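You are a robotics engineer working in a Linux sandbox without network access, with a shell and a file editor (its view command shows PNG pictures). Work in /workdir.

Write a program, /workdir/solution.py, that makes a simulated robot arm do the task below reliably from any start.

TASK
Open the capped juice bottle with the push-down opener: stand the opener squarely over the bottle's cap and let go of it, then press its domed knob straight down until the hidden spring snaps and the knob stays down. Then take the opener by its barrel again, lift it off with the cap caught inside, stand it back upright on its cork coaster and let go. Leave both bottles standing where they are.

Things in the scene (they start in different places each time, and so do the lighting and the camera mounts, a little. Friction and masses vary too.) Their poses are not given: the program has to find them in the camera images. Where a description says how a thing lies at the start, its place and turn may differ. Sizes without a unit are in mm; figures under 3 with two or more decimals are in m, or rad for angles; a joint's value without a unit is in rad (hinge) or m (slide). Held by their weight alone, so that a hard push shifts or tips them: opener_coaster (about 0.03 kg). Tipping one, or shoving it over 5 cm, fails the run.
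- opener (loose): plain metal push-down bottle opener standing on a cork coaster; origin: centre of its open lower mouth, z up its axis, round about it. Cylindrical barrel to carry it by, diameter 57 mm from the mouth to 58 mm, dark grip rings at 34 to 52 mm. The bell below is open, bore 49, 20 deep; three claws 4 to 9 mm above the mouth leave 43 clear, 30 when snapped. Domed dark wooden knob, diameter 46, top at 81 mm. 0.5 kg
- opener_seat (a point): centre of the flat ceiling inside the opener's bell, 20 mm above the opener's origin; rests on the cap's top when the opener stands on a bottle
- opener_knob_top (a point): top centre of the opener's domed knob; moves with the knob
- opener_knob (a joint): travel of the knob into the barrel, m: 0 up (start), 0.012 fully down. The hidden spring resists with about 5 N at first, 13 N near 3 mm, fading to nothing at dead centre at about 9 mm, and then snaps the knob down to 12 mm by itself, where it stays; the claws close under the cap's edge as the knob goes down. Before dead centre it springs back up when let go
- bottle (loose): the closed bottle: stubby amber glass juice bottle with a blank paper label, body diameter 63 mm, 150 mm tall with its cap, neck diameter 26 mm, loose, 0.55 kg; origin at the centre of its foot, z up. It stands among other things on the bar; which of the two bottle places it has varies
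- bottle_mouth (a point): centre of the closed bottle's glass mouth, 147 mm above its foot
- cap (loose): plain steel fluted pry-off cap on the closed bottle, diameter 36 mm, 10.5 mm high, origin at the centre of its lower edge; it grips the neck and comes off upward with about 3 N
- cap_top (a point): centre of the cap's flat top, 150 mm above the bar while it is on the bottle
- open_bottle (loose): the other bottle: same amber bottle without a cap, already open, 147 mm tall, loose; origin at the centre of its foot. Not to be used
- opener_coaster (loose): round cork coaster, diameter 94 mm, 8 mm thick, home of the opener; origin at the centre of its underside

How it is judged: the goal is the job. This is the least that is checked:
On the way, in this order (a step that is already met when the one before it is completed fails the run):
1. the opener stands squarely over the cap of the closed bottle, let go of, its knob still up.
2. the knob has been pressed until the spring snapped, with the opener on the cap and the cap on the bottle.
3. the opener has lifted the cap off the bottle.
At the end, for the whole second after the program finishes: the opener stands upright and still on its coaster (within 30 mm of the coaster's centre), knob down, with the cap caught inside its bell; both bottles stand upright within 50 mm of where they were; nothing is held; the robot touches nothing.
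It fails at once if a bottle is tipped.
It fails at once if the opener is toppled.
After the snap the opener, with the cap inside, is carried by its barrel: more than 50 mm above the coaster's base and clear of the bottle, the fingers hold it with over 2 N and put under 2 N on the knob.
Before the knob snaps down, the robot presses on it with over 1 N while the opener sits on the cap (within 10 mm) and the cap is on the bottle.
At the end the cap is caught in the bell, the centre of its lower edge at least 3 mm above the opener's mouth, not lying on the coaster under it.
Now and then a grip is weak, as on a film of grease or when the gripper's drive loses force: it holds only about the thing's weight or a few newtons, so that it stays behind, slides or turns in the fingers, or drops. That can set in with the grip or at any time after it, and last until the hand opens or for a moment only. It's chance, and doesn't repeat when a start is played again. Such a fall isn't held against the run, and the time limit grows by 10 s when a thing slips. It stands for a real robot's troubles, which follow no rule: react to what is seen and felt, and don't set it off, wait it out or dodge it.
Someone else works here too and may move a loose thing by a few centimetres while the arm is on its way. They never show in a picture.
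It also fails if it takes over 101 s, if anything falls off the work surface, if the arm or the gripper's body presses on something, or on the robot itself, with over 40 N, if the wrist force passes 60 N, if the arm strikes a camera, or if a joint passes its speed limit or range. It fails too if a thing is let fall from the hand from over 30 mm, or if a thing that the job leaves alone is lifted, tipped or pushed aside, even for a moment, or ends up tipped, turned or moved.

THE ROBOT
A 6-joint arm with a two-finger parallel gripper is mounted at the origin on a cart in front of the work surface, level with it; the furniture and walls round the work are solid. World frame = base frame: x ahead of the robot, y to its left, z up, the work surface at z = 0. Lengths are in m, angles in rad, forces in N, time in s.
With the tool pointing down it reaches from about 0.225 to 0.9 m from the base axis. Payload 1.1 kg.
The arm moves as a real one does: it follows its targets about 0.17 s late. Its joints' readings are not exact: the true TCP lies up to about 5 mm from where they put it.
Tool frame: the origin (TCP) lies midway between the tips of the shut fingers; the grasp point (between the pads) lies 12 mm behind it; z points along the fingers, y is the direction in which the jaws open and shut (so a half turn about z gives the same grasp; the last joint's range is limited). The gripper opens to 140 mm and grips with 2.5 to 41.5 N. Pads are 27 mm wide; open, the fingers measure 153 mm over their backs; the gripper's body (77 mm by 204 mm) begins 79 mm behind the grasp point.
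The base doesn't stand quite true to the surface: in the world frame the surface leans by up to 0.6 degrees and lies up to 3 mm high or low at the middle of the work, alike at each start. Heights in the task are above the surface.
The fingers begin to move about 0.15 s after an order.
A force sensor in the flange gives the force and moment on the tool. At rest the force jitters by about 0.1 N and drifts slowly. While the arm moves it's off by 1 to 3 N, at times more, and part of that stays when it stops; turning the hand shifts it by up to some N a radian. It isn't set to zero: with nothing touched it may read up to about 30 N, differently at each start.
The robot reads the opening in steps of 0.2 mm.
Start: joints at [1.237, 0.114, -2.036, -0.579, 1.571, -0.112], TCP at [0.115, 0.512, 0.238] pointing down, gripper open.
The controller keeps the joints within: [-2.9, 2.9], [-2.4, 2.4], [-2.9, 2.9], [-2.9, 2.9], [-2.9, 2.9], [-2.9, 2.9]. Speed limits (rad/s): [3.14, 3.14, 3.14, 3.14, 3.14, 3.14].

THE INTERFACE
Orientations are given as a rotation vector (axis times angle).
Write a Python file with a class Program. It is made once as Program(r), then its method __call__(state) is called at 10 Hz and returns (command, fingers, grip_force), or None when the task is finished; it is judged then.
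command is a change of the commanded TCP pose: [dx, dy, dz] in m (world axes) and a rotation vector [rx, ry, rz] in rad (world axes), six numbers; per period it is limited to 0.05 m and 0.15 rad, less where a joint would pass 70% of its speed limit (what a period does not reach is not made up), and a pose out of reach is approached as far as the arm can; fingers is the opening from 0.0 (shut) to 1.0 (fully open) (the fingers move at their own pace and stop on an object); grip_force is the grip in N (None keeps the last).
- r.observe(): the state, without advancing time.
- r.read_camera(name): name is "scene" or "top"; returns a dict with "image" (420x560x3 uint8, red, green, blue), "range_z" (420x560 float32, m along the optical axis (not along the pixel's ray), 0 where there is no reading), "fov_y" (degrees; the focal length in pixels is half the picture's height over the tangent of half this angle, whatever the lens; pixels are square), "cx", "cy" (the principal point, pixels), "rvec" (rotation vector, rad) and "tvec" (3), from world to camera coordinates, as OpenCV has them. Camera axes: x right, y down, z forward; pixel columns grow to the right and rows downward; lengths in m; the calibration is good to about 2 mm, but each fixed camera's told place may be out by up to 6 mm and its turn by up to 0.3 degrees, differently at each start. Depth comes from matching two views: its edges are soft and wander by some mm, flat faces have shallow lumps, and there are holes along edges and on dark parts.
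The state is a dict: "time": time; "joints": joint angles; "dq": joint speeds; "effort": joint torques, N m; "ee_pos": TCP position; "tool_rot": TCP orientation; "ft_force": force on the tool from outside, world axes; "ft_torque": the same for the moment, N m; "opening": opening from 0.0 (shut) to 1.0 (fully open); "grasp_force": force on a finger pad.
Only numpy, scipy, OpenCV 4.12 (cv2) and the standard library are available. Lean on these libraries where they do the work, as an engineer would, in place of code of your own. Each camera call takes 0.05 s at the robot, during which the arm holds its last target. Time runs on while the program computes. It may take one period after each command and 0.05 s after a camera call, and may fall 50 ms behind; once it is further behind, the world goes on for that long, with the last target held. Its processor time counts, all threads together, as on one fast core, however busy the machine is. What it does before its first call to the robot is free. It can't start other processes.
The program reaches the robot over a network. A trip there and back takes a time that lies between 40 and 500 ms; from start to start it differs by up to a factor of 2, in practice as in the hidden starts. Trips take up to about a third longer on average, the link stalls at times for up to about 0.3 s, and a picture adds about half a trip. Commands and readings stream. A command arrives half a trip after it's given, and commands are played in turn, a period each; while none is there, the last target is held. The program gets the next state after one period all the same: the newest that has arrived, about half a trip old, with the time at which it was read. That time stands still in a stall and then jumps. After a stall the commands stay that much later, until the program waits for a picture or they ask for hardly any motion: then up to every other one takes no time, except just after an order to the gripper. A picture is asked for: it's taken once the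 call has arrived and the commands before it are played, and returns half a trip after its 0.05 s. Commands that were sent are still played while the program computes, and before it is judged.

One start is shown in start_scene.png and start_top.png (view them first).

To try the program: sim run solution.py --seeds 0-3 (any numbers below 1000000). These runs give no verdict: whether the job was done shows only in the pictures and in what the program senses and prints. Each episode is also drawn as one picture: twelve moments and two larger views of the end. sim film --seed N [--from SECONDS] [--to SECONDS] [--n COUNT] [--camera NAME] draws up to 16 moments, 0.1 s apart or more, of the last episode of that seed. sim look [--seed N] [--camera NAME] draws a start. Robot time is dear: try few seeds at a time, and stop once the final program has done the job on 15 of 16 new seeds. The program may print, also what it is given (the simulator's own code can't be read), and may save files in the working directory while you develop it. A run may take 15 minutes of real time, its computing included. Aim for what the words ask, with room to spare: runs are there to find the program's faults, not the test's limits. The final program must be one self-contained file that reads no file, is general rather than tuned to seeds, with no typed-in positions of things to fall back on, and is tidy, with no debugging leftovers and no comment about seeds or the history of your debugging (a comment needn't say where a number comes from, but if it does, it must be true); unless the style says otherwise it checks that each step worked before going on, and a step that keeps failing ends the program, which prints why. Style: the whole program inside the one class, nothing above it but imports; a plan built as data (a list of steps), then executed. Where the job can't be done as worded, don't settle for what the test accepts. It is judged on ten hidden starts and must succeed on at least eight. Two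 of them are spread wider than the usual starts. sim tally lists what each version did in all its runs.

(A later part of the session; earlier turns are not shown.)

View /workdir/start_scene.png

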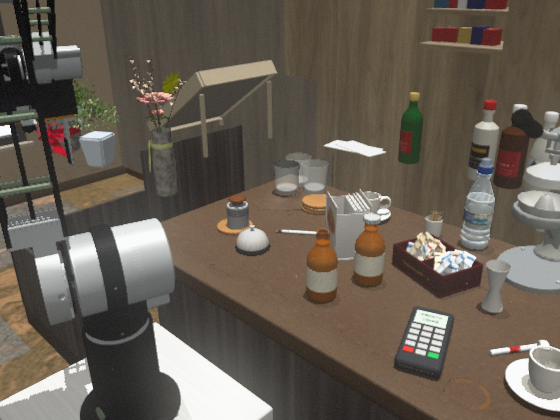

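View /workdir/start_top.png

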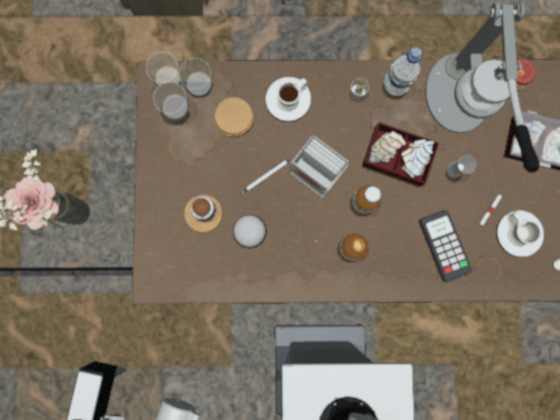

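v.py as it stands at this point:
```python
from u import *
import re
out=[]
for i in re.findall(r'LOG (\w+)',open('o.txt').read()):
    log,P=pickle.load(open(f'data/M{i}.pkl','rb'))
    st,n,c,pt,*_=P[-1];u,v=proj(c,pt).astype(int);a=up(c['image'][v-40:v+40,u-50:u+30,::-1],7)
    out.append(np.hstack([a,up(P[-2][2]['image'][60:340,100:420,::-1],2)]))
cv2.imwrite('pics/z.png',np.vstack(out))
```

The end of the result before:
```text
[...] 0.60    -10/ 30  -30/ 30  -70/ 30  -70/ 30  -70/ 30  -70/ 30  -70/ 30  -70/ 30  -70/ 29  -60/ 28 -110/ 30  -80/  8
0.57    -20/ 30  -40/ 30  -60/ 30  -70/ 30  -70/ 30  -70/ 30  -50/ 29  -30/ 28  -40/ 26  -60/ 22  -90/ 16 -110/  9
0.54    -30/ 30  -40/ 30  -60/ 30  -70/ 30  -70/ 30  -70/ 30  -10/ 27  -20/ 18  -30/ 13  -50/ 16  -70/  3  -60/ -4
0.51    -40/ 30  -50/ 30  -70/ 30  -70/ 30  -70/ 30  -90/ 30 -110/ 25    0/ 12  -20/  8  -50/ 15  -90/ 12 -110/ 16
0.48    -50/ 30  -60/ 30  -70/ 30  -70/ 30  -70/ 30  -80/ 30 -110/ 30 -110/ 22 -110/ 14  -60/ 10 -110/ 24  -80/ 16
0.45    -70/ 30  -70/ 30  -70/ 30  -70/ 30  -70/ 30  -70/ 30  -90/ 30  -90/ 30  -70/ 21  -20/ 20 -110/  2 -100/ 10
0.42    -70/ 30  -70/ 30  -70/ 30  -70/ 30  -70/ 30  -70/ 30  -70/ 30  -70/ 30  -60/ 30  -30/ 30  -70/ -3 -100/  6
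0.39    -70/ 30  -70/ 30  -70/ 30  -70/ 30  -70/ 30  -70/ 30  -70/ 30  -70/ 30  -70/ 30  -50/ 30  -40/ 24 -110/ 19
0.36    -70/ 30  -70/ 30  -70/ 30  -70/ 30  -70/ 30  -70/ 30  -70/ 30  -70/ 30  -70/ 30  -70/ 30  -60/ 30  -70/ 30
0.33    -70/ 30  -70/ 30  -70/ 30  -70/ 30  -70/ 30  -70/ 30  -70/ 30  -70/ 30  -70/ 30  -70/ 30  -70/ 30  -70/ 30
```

```bash
cd /workdir; sed -n '145,$p' solution.py; awk 'length>110' solution.py | wc -l
```

```text
                edge = points[np.arange(len(points)), fall.argmax(1), :2][sharp]

                def misses_mm(circle):
                    distances = np.linalg.norm(edge - circle[:2], axis=1)
                    return 1000 * (np.r_[distances, radius] - circle[2])

                fit = least_squares(misses_mm, np.r_[xy, radius], loss="cauchy", f_scale=0.7)
                xy = fit.x[:2]
            return xy if np.sum(abs(fit.fun) < 1.5) > 0.45 * len(points) else None

    def __init__(self, r):
        self.robot = r
        self.state = r.observe()

        # The commanded pose, both as the robot has it and as grip point, heading and lean.
        self.tcp = np.array(self.state["ee_pos"], float)
        self.rotation = Rotation.from_rotvec(self.state["tool_rot"])
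        self.point = self.measured_point()
        self.heading, self.lean = self.rotation.as_euler("ZYX")[0], 0.0
        self.gap = self.STROKE
        self.home = (self.point, self.heading, self.lean)

        # What is known of the things. Places are as the camera has them.
        self.view = self.obstacles = self.free_room = None
        self.opener = self.bottle = self.coaster = None
        self.snapped = False
        self.shift = np.zeros(2)          # robot's xy minus camera's xy, near the hand
        self.hang = self.GRIP_HEIGHT      # how far the held opener's mouth is below the grip point
        self.held_opening = None          # the fingers' opening, watched while the opener is carried

        self.plan = [
            ("find the things", self.survey),
            ("take the opener", self.take_opener),
            ("stand it on the cap", self.stand_on_cap),
            ("press the knob", self.press_knob),
            ("take it again", self.take_opener),
            ("stand it on the coaster", self.stand_on_coaster),
            ("check the bottles", self.check_bottles),
        ]
        self.commands = self.execute()

    def __call__(self, state):
        self.state = state
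        return next(self.commands, None)

    def execute(self):
        names = [name for name, _ in self.plan]
        failures = dict.fromkeys(names, 0)
        index = 0
        while index < len(self.plan):
            name, action = self.plan[index]
            try:
                yield from action()
                self.say(f"done: {name}")
                index += 1
                continue
            except self.Failed as why:
                self.say(f"failed: {name}: {why}")
            failures[name] += 1
            try:
                yield from self.recover()
                self.require(failures[name] < self.TRIES, f"'{name}' keeps failing")
            except self.Failed as why:
                self.say(f"giving up: {why}")
                return
            index = names.index(self.step_to_resume())

    def step_to_resume(self):
        if self.snapped:
            return "check the bottles" if self.is_on_coaster() else "take it again"
        return "press the knob" if self.is_on_cap() else "take the opener"

    def say(self, text):
        print(f"{self.state['time']:5.1f} s  {text}")

    def require(self, condition, why):
        if not condition:
            raise self.Failed(why)

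    # ------------------------------------------------------------------ steps

    def survey(self):
        """Takes stock with the arm out of the picture."""
        yield from self.move(*self.home)
        yield from self.look()
        cap = self.find_cap()
        if cap is not None:
            self.bottle = cap
        self.require(self.bottle is not None, "no capped bottle in sight")
        opener = self.find_opener()
        self.require(opener is not None, "no upright opener in sight")
        if self.coaster is None:
            self.coaster = self.find_coaster(opener[:2])
        opener = self.standing_place(opener)
        self.require(opener is not None, "the opener stands on none of bar, coaster and bottle")
        self.opener = opener
        self.map_obstacles()

    def take_opener(self):
        self.gap = self.WIDE
        on_bottle = self.opener[2] == self.ON_BOTTLE
        for _ in range(3):
            aim = self.opener
            heading = self.heading_at_bottle() if on_bottle else self.clear_heading(aim)
            hover = self.hover_point(aim, heading)
            if np.linalg.norm(hover[:2] - self.point[:2]) > 0.08:
                over = np.r_[hover[:2], max(hover[2], self.CARRY + self.GRIP_HEIGHT)]
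                yield from self.move(over, heading, self.LEAN, speed=0.4)
            yield from self.move(hover, heading, self.LEAN)
            # At the bottle the held knob has already lined the camera up with the hand.
            yield from self.sight_standing(by_fingers=not on_bottle)
            if np.linalg.norm(self.opener - aim) < 0.01:
                break
        yield from self.move(self.hover_point(self.opener, heading), speed=0.1)
        yield from self.move(self.grip_point(self.opener), speed=0.12)
        yield from self.sight_standing(by_fingers=not on_bottle)
        self.require(np.linalg.norm(self.grip_point(self.opener) - self.point) < 0.015,
                     "the opener was moved")
        yield from self.move(self.grip_point(self.opener), speed=0.03)
        empty = self.load()
        yield from self.grip()
        yield from self.lift_clear(empty)

    def stand_on_cap(self):
        for _ in range(2):
            yield from self.rise()
            yield from self.sight_cap()
            yield from self.line_up_over_cap()
            if (yield from self.set_down(np.r_[self.bottle, self.ON_BOTTLE], 0.030)):
                break
        else:
            raise self.Failed("the opener does not go down over the cap")
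        yield from self.let_go()
        yield from self.sight_standing()
        self.require(self.is_on_cap(), "the opener does not stand squarely on the cap")

    def press_knob(self):
        top = np.r_[self.opener[:2] + self.shift, self.ON_BOTTLE + self.KNOB_TOP + self.GRIP_DEPTH]
        self.gap = 0.0
        yield from self.move(top + 0.025 * self.UP, self.heading_at_bottle(), lean=0.0)
        yield from self.move(top + 0.010 * self.UP, speed=0.05)
        free = yield from self.rest_force()
        touch = yield from self.feel_down(top[2] - 0.008, lambda: self.upward_force() - free > 4.0)
        self.require(touch is not None, "the fingers did not meet the knob")
        for depth in (0.0095, 0.011):
            yield from self.push_down(touch - depth)
            # A knob that has sprung back pushes hardest a few millimetres down.
            yield from self.move(np.r_[top[:2], touch - 0.004], speed=0.02)
            self.snapped = (yield from self.rest_force()) - free < 5.0
            if self.snapped:
                break
        yield from self.move(top + 0.025 * self.UP, speed=0.1)
        self.require(self.snapped, "the knob springs back")

    def stand_on_coaster(self):
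        yield from self.rise()
        yield from self.put_on_coaster()
        yield from self.let_go()
        yield from self.sight_standing()
        self.require(self.is_on_coaster(), "the opener is not in the middle of its coaster")

    def check_bottles(self):
        yield from self.move(*self.home)
        yield from self.look()
        self.require(self.find_cap() is None, "the cap is still on the bottle")
        self.require(self.count_open_bottles() >= 2, "a bottle is not standing")

    def recover(self):
        """Gets the hand empty and clear, and finds the opener wherever it now stands."""
        yield from self.stop()
        for _ in range(self.TRIES):
            try:
                if self.gap == self.SQUEEZED and self.opening() > self.SQUEEZED + 0.006:
                    yield from self.bring_back()
                break
            except self.Failed as why:
                self.say(f"could not bring the opener back: {why}")
                yield from self.stop()
        else:
            raise self.Failed("the opener cannot be put down safely")
        if self.lean == self.LEAN:
            yield from self.let_go()
            yield from self.look()
            opener = self.standing_place(self.find_opener())
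            if opener is not None and opener[2] > 0:
                self.opener = opener
                return
        yield from self.move(np.r_[self.point[:2], max(self.point[2], self.home[0][2])])
        yield from self.survey()

    # ------------------------------------------------------------------ handling

    def grip_point(self, mouth):
        """Where the grip point is when the held opener's mouth is at a place the camera saw."""
        return mouth + np.r_[self.shift, self.hang]

    def hover_point(self, mouth, heading):
        """Above the opener and a little back, so that the hand does not hide the knob."""
        return self.grip_point(mouth) + [-0.025 * np.cos(heading), -0.025 * np.sin(heading), 0.085]

    def grip(self):
        """Closes slowly over the last millimetres, so that the opener is not knocked."""
        for self.gap in 2 * self.BARREL_RADIUS + np.r_[0.03, np.arange(0.014, -0.004, -0.003)]:
            yield self.command()
        self.gap = self.SQUEEZED
        for _ in range(15):
            yield self.command()
            if self.state["grasp_force"] > 0.8 * self.GRIP_FORCE:
                break
        self.check_grip()

    def check_grip(self):
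        self.require(abs(self.opening() - 2 * self.BARREL_RADIUS) < 0.004,
                     "the barrel is not between the fingers")
        self.require(self.state["grasp_force"] > 0.3 * self.GRIP_FORCE, "the grip is weak")

    def lift_clear(self, empty):
        """Lifts a little, then dips: only an opener that hangs free weighs the same all along."""
        start = self.point
        yield from self.move(start + 0.011 * self.UP, speed=0.03)
        yield from self.wait(2)
        yield from self.move(start + 0.008 * self.UP, speed=0.03)
        yield from self.settle()
        try:
            self.require(self.load() - empty > 2.8, "the opener stayed behind")
            self.check_grip()
        except self.Failed:
            yield from self.feel_down(start[2] + 0.001, lambda: self.load() - empty < 1.5)
            self.gap = self.WIDE
            raise
        self.held_opening = self.opening()

    def rise(self):
        """Goes up to carrying height and sees that the opener has come along."""
        yield from self.move(np.r_[self.point[:2], self.CARRY + self.hang])
        if np.linalg.norm(self.opener[:2] - self.bottle) < 0.05:
            self.require((yield from self.sight_held()), "the opener has slid in the fingers")

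    def sight_cap(self):
        """Carries the opener to where knob and cap show in the same picture."""
        heading = self.heading_at_bottle()
        sides = heading + np.pi + np.radians([0, -25, 25, -50, 50])
        for distance in (0.085, 0.12):
            spots = self.bottle + distance * np.c_[np.cos(sides), np.sin(sides)]
            yield from self.carry(spots[np.argmax(self.room(spots))], heading)
            self.require((yield from self.sight_held()), "the opener has slid in the fingers")
            self.check_grip()
            cap = self.find_cap()
            if cap is not None:
                self.bottle = cap
                return
        raise self.Failed("the cap is out of sight")

    def line_up_over_cap(self):
        yield from self.move(self.grip_point(np.r_[self.bottle, self.CARRY]), speed=0.15)
        for _ in range(3):
            yield from self.move(self.grip_point(np.r_[self.bottle, self.CAP_TOP + 0.012]), speed=0.06)
            yield from self.sight_held()
            if np.linalg.norm(self.opener[:2] - self.bottle) < 0.0012:
                return
        raise self.Failed("the opener cannot be lined up with the cap")

    def put_on_coaster(self):
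        place = np.r_[self.coaster, self.COASTER_TOP]
        yield from self.carry(self.coaster, self.clear_heading(place))
        yield from self.move(self.grip_point(place + 0.055 * self.UP))
        yield from self.sight_held()
        yield from self.set_down(np.r_[self.coaster, self.COASTER_TOP], 0.012)

    def set_down(self, place, start):
        """Lowers the opener until its weight is taken; tells if it then stands at that height."""
        goal = self.grip_point(place)
        yield from self.move(goal + start * self.UP, speed=0.06)
        yield from self.settle()
        hanging = self.load()
        touch = yield from self.feel_down(goal[2] - 0.012, lambda: hanging - self.load() > 3.0)
        self.require(touch is not None, "the opener has met nothing")
        yield from self.move(np.r_[goal[:2], touch], speed=0.03)
        if abs(touch - goal[2]) > self.HEIGHT_TOLERANCE:
            # It has either slid down in the fingers or landed on an edge.
            yield from self.sight_held()
            if abs(self.opener[2] - place[2]) > self.HEIGHT_TOLERANCE:
                return False
        self.opener = place
        return True

    def let_go(self):
        self.gap, self.hang, self.held_opening = self.WIDE, self.GRIP_HEIGHT, None
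        for _ in range(15):
            yield self.command()
            if self.opening() > self.WIDE - 0.025:
                break
        mouth = self.point - self.grip_point(np.zeros(3))
        yield from self.move(self.hover_point(mouth, self.heading), speed=0.15)

    def bring_back(self):
        """Takes an opener that hangs badly in the fingers to its coaster; one that stands is left."""
        self.held_opening = self.opening()
        for _ in range(3):
            yield from self.sight_held()
            place = self.standing_place(self.opener)
            if place is not None and self.opener[2] - place[2] < self.HEIGHT_TOLERANCE:
                return
            over_coaster = np.linalg.norm(self.opener[:2] - self.coaster) < 0.015
            if over_coaster or self.opener[2] > self.CARRY - 0.015:
                yield from self.put_on_coaster()
                return
            yield from self.move(np.r_[self.point[:2], self.CARRY + self.hang])
        raise self.Failed("the opener does not come up with the hand")

    # ------------------------------------------------------------------ feeling

    def opening(self):
        return self.state["opening"] * self.STROKE

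    def upward_force(self):
        return self.state["ft_force"][2]

    def load(self):
        """The weight in the leaning hand (N), from the moment, which is steadier than the force.

        Its zero is unknown and shifts as the hand turns: only changes at one heading count.
        """
        return -self.rotation.inv().apply(self.state["ft_torque"])[1] / self.SENSOR_LEVER

    def rest_force(self):
        yield from self.settle()
        readings = []
        for _ in range(3):
            yield self.command()
            readings.append(self.upward_force())
        return np.median(readings)

    def feel_down(self, lowest, touching):
        """Creeps down; gives the grip point's height at the touch, or None if there is none.

        The command is kept within 4 mm of the last reading, however late the readings come.
        """
        for _ in range(100):
            height = self.measured_point()[2]
            if touching():
                return height
            if height < lowest:
                break
            self.point = np.r_[self.point[:2], max(self.point[2] - 0.001, height - 0.004)]
            yield self.command()
        return None

    def push_down(self, height):
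        """Pushes until the grip point is seen at a height, however much the arm gives."""
        for _ in range(50):
            if self.measured_point()[2] < height:
                return
            self.point = self.point - (0.0008 if self.point[2] > height - 0.001 else 0.0002) * self.UP
            yield self.command()

    # ------------------------------------------------------------------ moving

    def orientation(self, heading, lean):
        return Rotation.from_euler("ZYX", [heading, -lean, np.pi])

    def command(self):
        """The change that takes the commanded pose to the present point, heading and lean."""
        if self.held_opening is not None:
            self.require(abs(self.opening() - self.held_opening) < 0.004, "the opener has slipped")
        rotation = self.orientation(self.heading, self.lean)
        tcp = self.point + rotation.apply([0, 0, self.GRIP_DEPTH])
        change = np.r_[tcp - self.tcp, (rotation * self.rotation.inv()).as_rotvec()]
        self.tcp, self.rotation = tcp, rotation
        return change, self.gap / self.STROKE, self.GRIP_FORCE

    def measured_point(self):
        rotation = Rotation.from_rotvec(self.state["tool_rot"])
        return self.state["ee_pos"] - rotation.apply([0, 0, self.GRIP_DEPTH])

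    def wait(self, periods):
        for _ in range(periods):
            yield self.command()

    def settle(self):
        """Waits until the arm is seen to have come to rest at its target."""
        for _ in range(15):
            yield self.command()
            arrived = np.linalg.norm(self.state["ee_pos"] - self.tcp) < 0.001
            if arrived and max(abs(self.state["dq"])) < 0.015:
                return

    def stop(self):
        """Ends whatever motion was under way and takes the load off the hand."""
        self.held_opening = None
        yield from self.settle()
        for self.point in np.linspace(self.point, self.measured_point(), 3):
            yield self.command()

    def move(self, point, heading=None, lean=None, speed=0.25, bow=(0, 0)):
        """A smooth move, straight or bowed sideways, that fails if the hand meets something."""
        start = np.r_[self.point, self.heading, self.lean]
        way = np.r_[point, self.heading if heading is None else heading,
                    self.lean if lean is None else lean] - start
        length = np.hypot(np.linalg.norm(way[:3]), 2.3 * np.linalg.norm(bow))
        acceleration = 0.6 if self.gap < self.WIDE else 1.5
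        seconds = max(np.pi / 2 * length / speed, np.pi * np.sqrt(length / 2 / acceleration),
                      np.pi / 2 * np.linalg.norm(way[3:]))
        force = self.state["ft_force"]
        for phase in np.linspace(0, np.pi, int(np.ceil(seconds / self.PERIOD)) + 1)[1:]:
            self.require(np.linalg.norm(self.state["ft_force"] - force) < 25.0, "the hand hit something")
            part = (1 - np.cos(phase)) / 2
            pose = start + way * part + np.r_[bow, 0, 0, 0] * 4 * part * (1 - part)
            self.point, self.heading, self.lean = pose[:3], pose[3], pose[4]
            yield self.command()

    def carry(self, xy, heading):
        """Carries the opener on the arc that keeps it best over bare bar, off the glassware."""
        start = self.point[:2] - self.shift
        way = xy - start
        if np.linalg.norm(way) < 0.015:
            return
        part = np.linspace(0, 1, 40)[:, None]
        bows = np.linspace(-0.25, 0.25, 21)[:, None] * [-way[1], way[0]]
        bow = max(bows, key=lambda bow: self.room(start + way * part + bow * 4 * part * (1 - part)).mean()
                  - 0.02 * np.linalg.norm(bow))
        yield from self.move(self.grip_point(np.r_[xy, self.CARRY]), heading, bow=bow)

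    def room(self, places):
        """How far the bar is bare round each place, up to the 50 mm that the opener needs."""
        return np.minimum(self.view.sample(self.free_room, np.insert(places, 2, 0, axis=1)), 0.05)

    def heading_at_bottle(self):
        """Across the line from the base: the arm is then far from its joints' limits."""
        return np.arctan2(self.bottle[1], self.bottle[0]) - np.radians(80)

    def clear_heading(self, mouth):
        """The heading for a low grasp that keeps hand and wrist clear of the other things."""
        near = np.linalg.norm(self.obstacles[:, :2] - mouth[:2], axis=1) < 0.4
        obstacles = self.obstacles[near] + np.r_[self.shift, 0]
        options = []
        for turn in np.radians(np.arange(-110, 31, 10)):
            heading = np.arctan2(mouth[1], mouth[0]) + turn
            balls = self.hand_balls(self.grip_point(mouth), heading)
            if balls is None:
                break
            apart = balls[:, None, :3] - obstacles
            apart[..., 2] = np.maximum(apart[..., 2], 0)
            clearance = np.min(np.linalg.norm(apart, axis=2) - balls[:, 3:], initial=0.03)
            if clearance > 0.003:
                options.append((clearance - 0.006 * abs(turn + np.radians(65)), heading))
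        self.require(options, "there is no room for the hand")
        return max(options)[1]

    def hand_balls(self, point, heading):
        """Balls (centre, radius) round the leaning hand and wrist; None near a joint's limit."""
        rotation = self.orientation(heading, self.LEAN)
        axis = rotation.apply([0, 0, 1])
        tcp = point + self.GRIP_DEPTH * axis
        wrist = tcp - self.TOOL_LENGTH * axis
        base = np.arctan2(wrist[1], wrist[0]) - np.arcsin(self.SIDE_OFFSET / np.hypot(*wrist[:2]))
        out, side = Rotation.from_euler("z", base).apply(np.eye(3)[:2])
        link = np.cross(axis, side)
        link /= np.linalg.norm(link)
        motor = wrist - self.WRIST_LINK * link
        reach, rise = motor @ out, motor[2] - self.SHOULDER_HEIGHT
        upper, fore = self.UPPER_ARM, self.FOREARM
        elbow = np.arccos(np.clip((reach**2 + rise**2 - upper**2 - fore**2) / (2 * upper * fore), -1, 1))
        forearm = np.arctan2(reach, rise) + np.arctan2(upper * np.sin(elbow), fore + upper * np.cos(elbow))
        if elbow > 2.7 or abs(np.arctan2(link @ out, link[2]) - forearm) > 2.7:
            return None
        finger = self.WIDE / 2 + 0.004
        fingers = [(x, y, z, 0.006) for x in (-0.01, 0.01) for y in (-finger, finger)
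                   for z in np.arange(-0.004, -0.09, -0.02)]
        body = [(0, y, z, 0.03) for y in np.linspace(-0.08, 0.08, 6) for z in (-0.11, -0.16)]
        housing = [(-0.04, 0, -0.105, 0.02)]
        hand = np.array(fingers + body + housing)
        arm = np.vstack([np.linspace(wrist, motor, 4), motor - 0.06 * side])
        return np.vstack([np.c_[tcp + rotation.apply(hand[:, :3]), hand[:, 3]],
                          np.insert(arm, 3, 0.045, axis=1)])

    # ------------------------------------------------------------------ seeing

    def look(self):
        yield from self.settle()
        if np.linalg.norm(self.state["ee_pos"] - self.tcp) > 0.004:
            # The controller has cut a command short, and does not make that up by itself.
            self.tcp = np.array(self.state["ee_pos"], float)
            self.rotation = Rotation.from_rotvec(self.state["tool_rot"])
            yield from self.settle()
        self.view = self.View(self.robot.read_camera("top"), self.view)
        if self.coaster is not None:
            self.coaster = self.find_coaster(self.coaster)

    def sight_standing(self, by_fingers=False):
        """Finds the standing opener again, and if asked lines the camera up with the fingers."""
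        yield from self.look()
        opener = self.find_opener(self.opener[2])
        self.require(opener is not None, "the opener is out of sight")
        self.opener = np.r_[opener[:2], self.opener[2]]
        if by_fingers:
            self.shift = self.find_finger_shift()

    def sight_held(self):
        """Finds the opener in the hand and lines the camera up with it; tells if it has not slid."""
        yield from self.look()
        expected = self.point - self.grip_point(np.zeros(3))
        opener = self.find_opener(expected[2])
        self.require(opener is not None and np.linalg.norm(opener[:2] - expected[:2]) < 0.025,
                     "the opener is not in the hand")
        self.opener = opener
        self.shift, self.hang = self.point[:2] - opener[:2], self.point[2] - opener[2]
        return opener[2] == expected[2]

    def is_on_cap(self):
        return self.opener[2] == self.ON_BOTTLE and np.linalg.norm(self.opener[:2] - self.bottle) < 0.005

    def is_on_coaster(self):
        return np.linalg.norm(self.opener[:2] - self.coaster) < 0.018

    def standing_place(self, opener):
        """The opener's place with the height of what it stands on; None if it stands on nothing."""
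        if opener is None:
            return None
        if np.linalg.norm(opener[:2] - self.bottle) < 0.015:
            z = self.ON_BOTTLE
        else:
            z = self.COASTER_TOP * (np.linalg.norm(opener[:2] - self.coaster) < self.COASTER_RADIUS)
        return np.r_[opener[:2], z] if abs(opener[2] - z) < 0.015 else None

    def find_opener(self, expected=None):
        """The upright opener's place, from its knob: a wooden disc in a steel ring.

        The height is the expected one unless the depth picture clearly puts it elsewhere.
        """
        view = self.view
        rim = self.KNOB_RIM - self.snapped * self.KNOB_TRAVEL
        dome = rim + 0.007
        lowest, highest = (0, self.ON_BOTTLE) if expected is None else (expected - 0.05, expected + 0.01)
        for pixel in view.discs(view.wood, self.KNOB_RADIUS, lowest + dome - 0.015, highest + dome + 0.015, 0.4):
            z = view.height(view.place(pixel, lowest + dome), lowest + dome) - dome
            if expected is not None and not abs(z - expected) > self.HEIGHT_TOLERANCE:
                z = expected
            if np.isnan(z):
                continue
            xy = view.place(pixel, z + rim)
            if view.share(view.steel, xy, z + rim, self.KNOB_RADIUS, self.BARREL_RADIUS) > 0.35:
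                xy = view.outline(view.warmth, xy, self.KNOB_RADIUS, z + rim)
                if xy is not None:
                    return np.r_[xy, z]
        return None

    def find_cap(self):
        """Centre of the steel disc at the cap's height amid amber glass."""
        view, z = self.view, self.CAP_TOP - 0.002
        for pixel in view.discs(view.steel, self.CAP_RADIUS, z - 0.02, z + 0.02, 0.5):
            xy = view.place(pixel, z)
            if view.share(view.brown, xy, z, self.CAP_RADIUS + 0.003, self.BOTTLE_RADIUS) > 0.2:
                xy = view.outline(view.colour[..., 2], xy, self.CAP_RADIUS, z)
                if xy is not None:
                    return xy
        return None

    def count_open_bottles(self):
        return len(list(self.view.discs(self.view.brown, self.BOTTLE_RADIUS, 0.11, 0.16, 0.6)))

    def find_coaster(self, near):
        """Centre of the partly hidden cork disc near a place; that place if too little of it shows."""
        view = self.view
        evidence = view.cork.astype(np.float32) - view.bar
        places = near + np.mgrid[-0.06:0.061:0.003, -0.06:0.061:0.003].reshape(2, -1).T
        radii = self.COASTER_RADIUS + np.array([-0.010, -0.003, 0.004])
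        rings = np.insert(places, 2, 0, axis=1)[:, None, None] + view.ring((0, 0), self.COASTER_TOP, radii)
        seen = view.sample(evidence, rings[:, ::2]).mean(1)
        inside, outside = seen[:, :2].mean(1), seen[:, 2]
        best = np.argmax(inside - 0.5 * outside)
        return places[best] if inside[best] > 0.25 else near

    def find_finger_shift(self):
        """Slides a model of the fingers' bright upper edges over the picture."""
        half = self.opening() / 2 + 0.005
        edges = [(y, z) for y in (-half, half) for z in np.arange(-0.002, -0.06, -0.004)]
        beside = [(y + step, z) for y, z in edges for step in (-0.008, 0.008)]
        tips = [(y, z) for y in (-half, half) for z in (-0.002, -0.005, -0.008)]
        beyond = [(y, -z) for y, z in tips]
        shifts = np.mgrid[-0.022:0.0221:0.001, -0.022:0.0221:0.001].reshape(2, -1).T
        bright = np.clip(self.view.colour[..., 2], 1.0, 2.2)

        def brightness(model):
            points = self.tcp + self.rotation.apply(np.insert(model, 0, self.PAD_HALF_WIDTH, axis=1))
            return self.view.sample(bright, points - np.insert(shifts, 2, 0, axis=1)[:, None]).mean(1)

        score = brightness(edges) - brightness(beside) + 0.5 * (brightness(tips) - brightness(beyond))
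        self.require(score.max() > 0.3, "the fingers are out of sight")
        return shifts[score > 0.95 * score.max()].mean(0)

    def map_obstacles(self):
        """Notes where the bar is bare, and what stands on or by it besides opener and arm."""
        cloud = self.view.cloud
        opener = np.linalg.norm(cloud[..., :2] - self.opener[:2], axis=2) < 0.046
        bare = ((abs(cloud[..., 2]) < 0.014) & ~self.view.steel) | opener
        bare = cv2.medianBlur(bare.astype(np.uint8), 3)
        self.free_room = cv2.distanceTransform(bare, cv2.DIST_L2, 5) / self.view.scale(0)
        points = cloud[::2, ::2][((cloud[..., 2] > 0.018) & ~opener)[::2, ::2]]
        hand = self.tcp[:2]
        arm = np.clip(points[:, :2] @ hand / (hand @ hand), 0, 1)[:, None] * hand
        self.obstacles = points[np.linalg.norm(points[:, :2] - arm, axis=1) > 0.2]
1
```

```bash
cd /workdir; cat > p5.py <<'E'
exec(open('ed.py').read())
rep("if self.lean == self.LEAN:","if np.isclose(self.lean, self.LEAN):")
rep('''        self.require(touch is not None, "the fingers did not meet the knob")
''','''        self.require(touch is not None and touch - top[2] < self.HEIGHT_TOLERANCE,
                     "the fingers did not meet the knob's top")
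''')
rep('''            # A knob that has sprung back''','''            gave_way = self.upward_force() - free < 7.0
            # A knob that has sprung back''')
rep('''            self.snapped = (yield from self.rest_force()) - free < 5.0
''','''            stayed_down = (yield from self.rest_force()) - free < 5.0
            self.snapped = gave_way and stayed_down
''')
rep('''        lowest, highest = (0, self.ON_BOTTLE) if expected is None else (expected - 0.05, expected + 0.01)
        for pixel in view.discs(view.wood, self.KNOB_RADIUS, lowest + dome - 0.015, highest + dome + 0.015, 0.4):
''','''        lowest, highest = (-0.015, self.CAP_TOP) if expected is None else (expected - 0.065, expected + 0.025)
        for pixel in view.discs(view.wood, self.KNOB_RADIUS, lowest + dome, highest + dome, 0.4):
''')
rep('''"""Goes up to carrying height and sees that the opener has come along."""''','''"""Goes up to carrying height; over the bottle, sees that the opener has come clear."""''')
open('solution.py','w').write(s)
E
python3 p5.py; sim run solution.py --seeds 100-107 | grep -v "done: [ftp]"
```

```text
seed 100: ran (59.6 s, 0.08 s of it while the program computed)
  peaks (forces smoothed over 0.04 s; joint_speed as a share of its limit): {'wrist_N': 11.93, 'joint_speed': 0.3}
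  printed:
     25.5 s  done: stand it on the cap
     53.1 s  done: stand it on the coaster
     57.8 s  done: check the bottles
seed 101: ran (54.48 s, 0.08 s of it while the program computed)
  peaks (forces smoothed over 0.04 s; joint_speed as a share of its limit): {'wrist_N': 11.0, 'joint_speed': 0.3}
  printed:
     23.0 s  done: stand it on the cap
     49.0 s  done: stand it on the coaster
     52.8 s  done: check the bottles
seed 102: ran (56.93 s, 0.08 s of it while the program computed)
  peaks (forces smoothed over 0.04 s; joint_speed as a share of its limit): {'wrist_N': 11.07, 'joint_speed': 0.3}
  printed:
     24.5 s  done: stand it on the cap
     51.1 s  done: stand it on the coaster
     55.2 s  done: check the bottles
seed 103: ran (54.46 s, 0.07 s of it while the program computed)
  peaks (forces smoothed over 0.04 s; joint_speed as a share of its limit): {'wrist_N': 11.06, 'joint_speed': 0.3}
  printed:
     23.2 s  done: stand it on the cap
     48.0 s  done: stand it on the coaster
     52.9 s  done: check the bottles
seed 104: ran (53.7 s, 0.07 s of it while the program computed)
  peaks (forces smoothed over 0.04 s; joint_speed as a share of its limit): {'wrist_N': 11.04, 'joint_speed': 0.3}
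  printed:
     23.0 s  done: stand it on the cap
     48.0 s  done: stand it on the coaster
     52.1 s  done: check the bottles
seed 105: ran (58.6 s, 0.07 s of it while the program computed)
  peaks (forces smoothed over 0.04 s; joint_speed as a share of its limit): {'wrist_N': 11.1, 'joint_speed': 0.3}
  printed:
     25.3 s  done: stand it on the cap
     52.8 s  done: stand it on the coaster
     56.9 s  done: check the bottles
seed 106: ran (54.74 s)
  peaks (forces smoothed over 0.04 s; joint_speed as a share of its limit): {'wrist_N': 12.3, 'joint_speed': 0.32}
  printed:
     23.1 s  done: stand it on the cap
     49.0 s  done: stand it on the coaster
     53.0 s  done: check the bottles
seed 107: ran (54.34 s, 0.07 s of it while the program computed)
  peaks (forces smoothed over 0.04 s; joint_speed as a share of its limit): {'wrist_N': 11.12, 'joint_speed': 0.3}
  printed:
     23.5 s  done: stand it on the cap
     49.0 s  done: stand it on the coaster
     52.8 s  done: check the bottles
seed 100 drawn, picture: /workdir/pics/film_42_100.png
seed 101 drawn, picture: /workdir/pics/film_42_101.png
seed 102 drawn, picture: /workdir/pics/film_42_102.png
seed 103 drawn, picture: /workdir/pics/film_42_103.png
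seed 104 drawn, picture: /workdir/pics/film_42_104.png
seed 105 drawn, picture: /workdir/pics/film_42_105.png
seed 106 drawn, picture: /workdir/pics/film_42_106.png
seed 107 drawn, picture: /workdir/pics/film_42_107.png
8 run
```

```bash
cd /workdir; sim run solution.py --seeds 108-115 | grep -v "done: [ftp]"; python3 - <<'E'
import cv2,glob,numpy as np
T=[];S=[]
for s in range(100,116):
    im=cv2.imread(glob.glob(f'pics/film_*_{s}.png')[0])
    a=im[675+130:675+330,130:500].copy();b=im[675+170:675+370,730:1100].copy()
    cv2.putText(a,str(s),(5,190),0,.6,(0,255,255),2);T.append(np.vstack([a,b]))
cv2.imwrite('pics/z.png',np.vstack([np.hstack(T[i:i+4]) for i in range(0,16,4)]))
E
```

View /workdir/pics/z.png

```text
seed 108: ran (54.84 s, 0.08 s of it while the program computed)
  peaks (forces smoothed over 0.04 s; joint_speed as a share of its limit): {'wrist_N': 10.98, 'joint_speed': 0.3}
  printed:
     23.5 s  done: stand it on the cap
     49.6 s  done: stand it on the coaster
     53.2 s  done: check the bottles
seed 109: ran (56.02 s, 0.07 s of it while the program computed)
  peaks (forces smoothed over 0.04 s; joint_speed as a share of its limit): {'wrist_N': 11.45, 'joint_speed': 0.3}
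  printed:
     24.1 s  done: stand it on the cap
     49.6 s  done: stand it on the coaster
     54.3 s  done: check the bottles
seed 110: ran (50.91 s, 0.08 s of it while the program computed)
  peaks (forces smoothed over 0.04 s; joint_speed as a share of its limit): {'wrist_N': 11.06, 'joint_speed': 0.3}
  printed:
     21.9 s  done: stand it on the cap
     45.9 s  done: stand it on the coaster
     49.3 s  done: check the bottles
seed 111: ran (56.58 s, 0.08 s of it while the program computed)
  peaks (forces smoothed over 0.04 s; joint_speed as a share of its limit): {'wrist_N': 11.58, 'joint_speed': 0.3}
  printed:
     23.8 s  done: stand it on the cap
     50.7 s  done: stand it on the coaster
     54.9 s  done: check the bottles
seed 112: ran (58.49 s, 0.07 s of it while the program computed)
  peaks (forces smoothed over 0.04 s; joint_speed as a share of its limit): {'wrist_N': 11.03, 'joint_speed': 0.3}
  printed:
     25.0 s  done: stand it on the cap
     52.6 s  done: stand it on the coaster
     56.8 s  done: check the bottles
seed 113: ran (57.69 s, 0.05 s of it while the program computed)
  peaks (forces smoothed over 0.04 s; joint_speed as a share of its limit): {'wrist_N': 10.86, 'joint_speed': 0.29}
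  printed:
     24.2 s  done: stand it on the cap
     51.0 s  done: stand it on the coaster
     56.0 s  done: check the bottles
seed 114: ran (51.83 s)
  peaks (forces smoothed over 0.04 s; joint_speed as a share of its limit): {'wrist_N': 11.04, 'joint_speed': 0.3}
  printed:
     21.5 s  done: stand it on the cap
     46.3 s  done: stand it on the coaster
     50.2 s  done: check the bottles
seed 115: ran (55.56 s, 0.07 s of it while the program computed)
  peaks (forces smoothed over 0.04 s; joint_speed as a share of its limit): {'wrist_N': 11.1, 'joint_speed': 0.3}
  printed:
     23.2 s  done: stand it on the cap
     49.5 s  done: stand it on the coaster
     53.8 s  done: check the bottles
seed 108 drawn, picture: /workdir/pics/film_50_108.png
seed 109 drawn, picture: /workdir/pics/film_50_109.png
seed 110 drawn, picture: /workdir/pics/film_50_110.png
seed 111 drawn, picture: /workdir/pics/film_50_111.png
seed 112 drawn, picture: /workdir/pics/film_50_112.png
seed 113 drawn, picture: /workdir/pics/film_50_113.png
seed 114 drawn, picture: /workdir/pics/film_50_114.png
seed 115 drawn, picture: /workdir/pics/film_50_115.png
8 run
```

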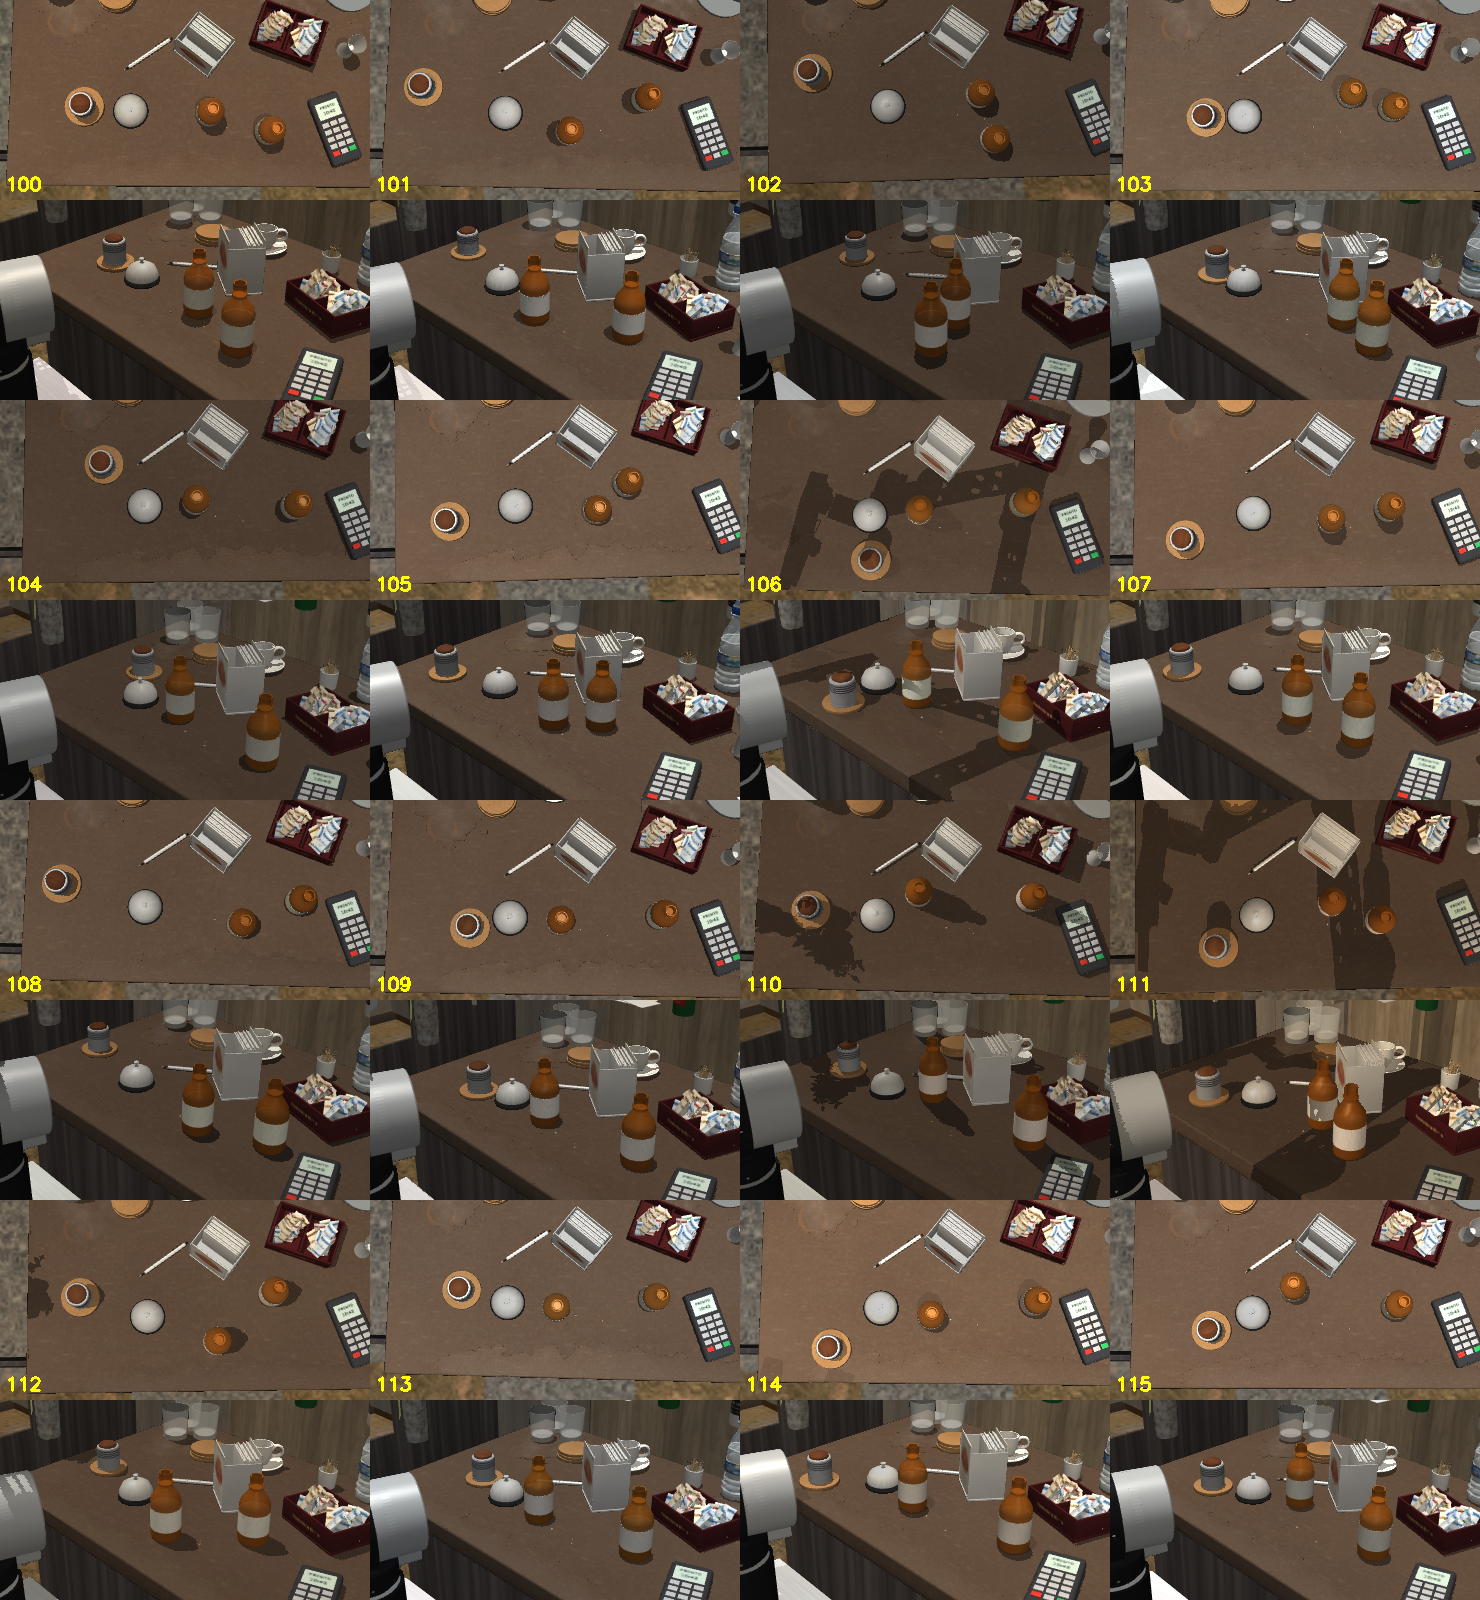

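```bash
cd /workdir; python3 - <<'E'
import cv2,glob,numpy as np
T=[]
for s in range(100,116):
    im=cv2.imread(glob.glob(f'pics/film_*_{s}.png')[0])
    a=im[85:215,85:300].astype(int);b=im[450+85:450+215,900+85:1200].astype(int)
    d=cv2.resize(np.clip(abs(a-b)*4,0,255).astype('u1'),None,fx=2,fy=2,interpolation=0);d=cv2.add(d,cv2.resize((a*.35).astype('u1'),None,fx=2,fy=2))
    cv2.putText(d,str(s),(5,250),0,.6,(0,255,255),2);T.append(d)
cv2.imwrite('pics/z.png',np.vstack([np.hstack(T[i:i+4]) for i in range(0,16,4)]))
E
sim tally; sed -n 1,45p solution.py; grep -n -i -E "seed|debug|todo|open\(" solution.py
```

View /workdir/pics/z.png

```text
version 1, grab.py: 8 runs, on seeds 0-7; peak wrist force 0 N, highest fall 0 mm, largest shift of a thing to be left alone 0 mm
version 2, e1.py: 1 runs, on seeds 0; peak wrist force 1 N, highest fall 0 mm, largest shift of a thing to be left alone 0 mm
version 3, e2.py: 1 runs, on seeds 1; peak wrist force 1 N, highest fall 0 mm, largest shift of a thing to be left alone 0 mm
version 4, dev.py: 9 runs, on seeds 0-8; peak wrist force 13 N, highest fall 4 mm, largest shift of a thing to be left alone 2 mm
version 5, dev.py: 4 runs, on seeds 10-13; peak wrist force 12 N, highest fall 2 mm, largest shift of a thing to be left alone 1 mm
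version 6, dev.py: 4 runs, on seeds 12-15; peak wrist force 12 N, highest fall 758 mm, largest shift of a thing to be left alone 0 mm
version 7, dev.py: 5 runs, on seeds 16-20; peak wrist force 12 N, highest fall 123 mm, largest shift of a thing to be left alone 28 mm
version 8, dev.py: 2 runs, on seeds 21-22; peak wrist force 11 N, highest fall 2 mm, largest shift of a thing to be left alone 3 mm
version 9, solution.py as it stands: 16 runs, on seeds 100-115; peak wrist force 12 N, highest fall 2 mm, largest shift of a thing to be left alone 1 mm
import cv2
import numpy as np
from scipy.ndimage import gaussian_filter1d, map_coordinates
from scipy.optimize import least_squares
from scipy.spatial.transform import Rotation


class Program:
    """Opens the capped bottle with the push-down opener.

    The opener is held with the hand leaning at 45 degrees, so that the top camera sees the
    knob all the time. Fingers, knob and cap are lined up within one picture, which cancels
    the errors of the camera's mount and of the joints. Heights are found by touch.
    Steps are generators that yield one command per period and raise Failed when a check fails.
    """

    # The things (m). The opener's place is the centre of its mouth; its heights start there.
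    BARREL_RADIUS = 0.0285
    KNOB_RADIUS, KNOB_RIM, KNOB_TOP, KNOB_TRAVEL = 0.023, 0.072, 0.081, 0.012
    CAP_RADIUS, CAP_TOP = 0.018, 0.150
    BOTTLE_RADIUS = 0.0315
    COASTER_RADIUS, COASTER_TOP = 0.047, 0.008
    ON_BOTTLE = CAP_TOP - 0.020

    # The robot (m).
    SHOULDER_HEIGHT, UPPER_ARM, FOREARM = 0.2455, 0.4367, 0.3802
    SIDE_OFFSET, WRIST_LINK, TOOL_LENGTH = 0.0587, 0.1538, 0.233
    STROKE, PAD_HALF_WIDTH = 0.140, 0.0135
    SENSOR_LEVER = 0.126                  # level distance from force sensor to grip point, leaning

    # The handling. The hand is steered by its grip point, GRIP_DEPTH behind the finger tips.
    LEAN = np.pi / 4
    GRIP_DEPTH, GRIP_HEIGHT, GRIP_FORCE = 0.022, 0.042, 35.0
    WIDE = 0.105                          # finger gap that passes round the barrel
    SQUEEZED = 0.032                      # finger gap asked for when gripping
    CARRY = CAP_TOP + 0.035               # height of the opener's mouth on the way
    HEIGHT_TOLERANCE = 0.007

    PERIOD = 0.1
    TRIES = 4
    UP = np.array([0.0, 0.0, 1.0])

    class Failed(Exception):
        """A step did not have the effect it should have had."""
```

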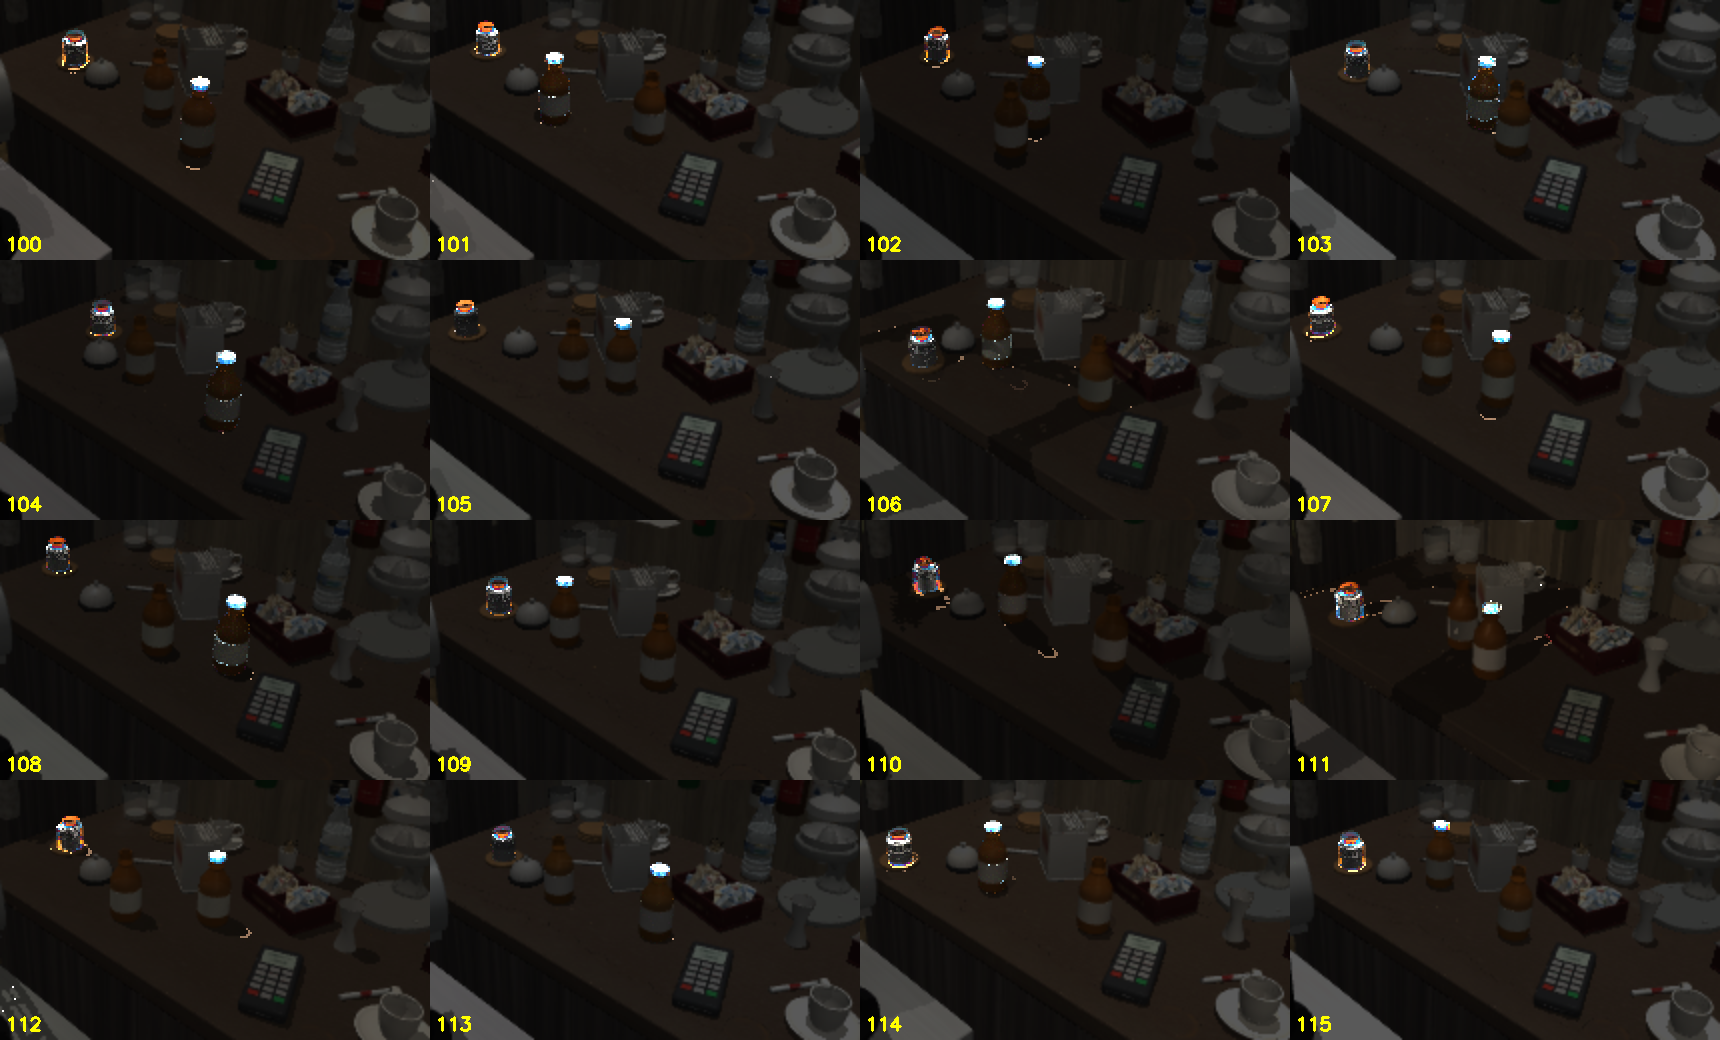

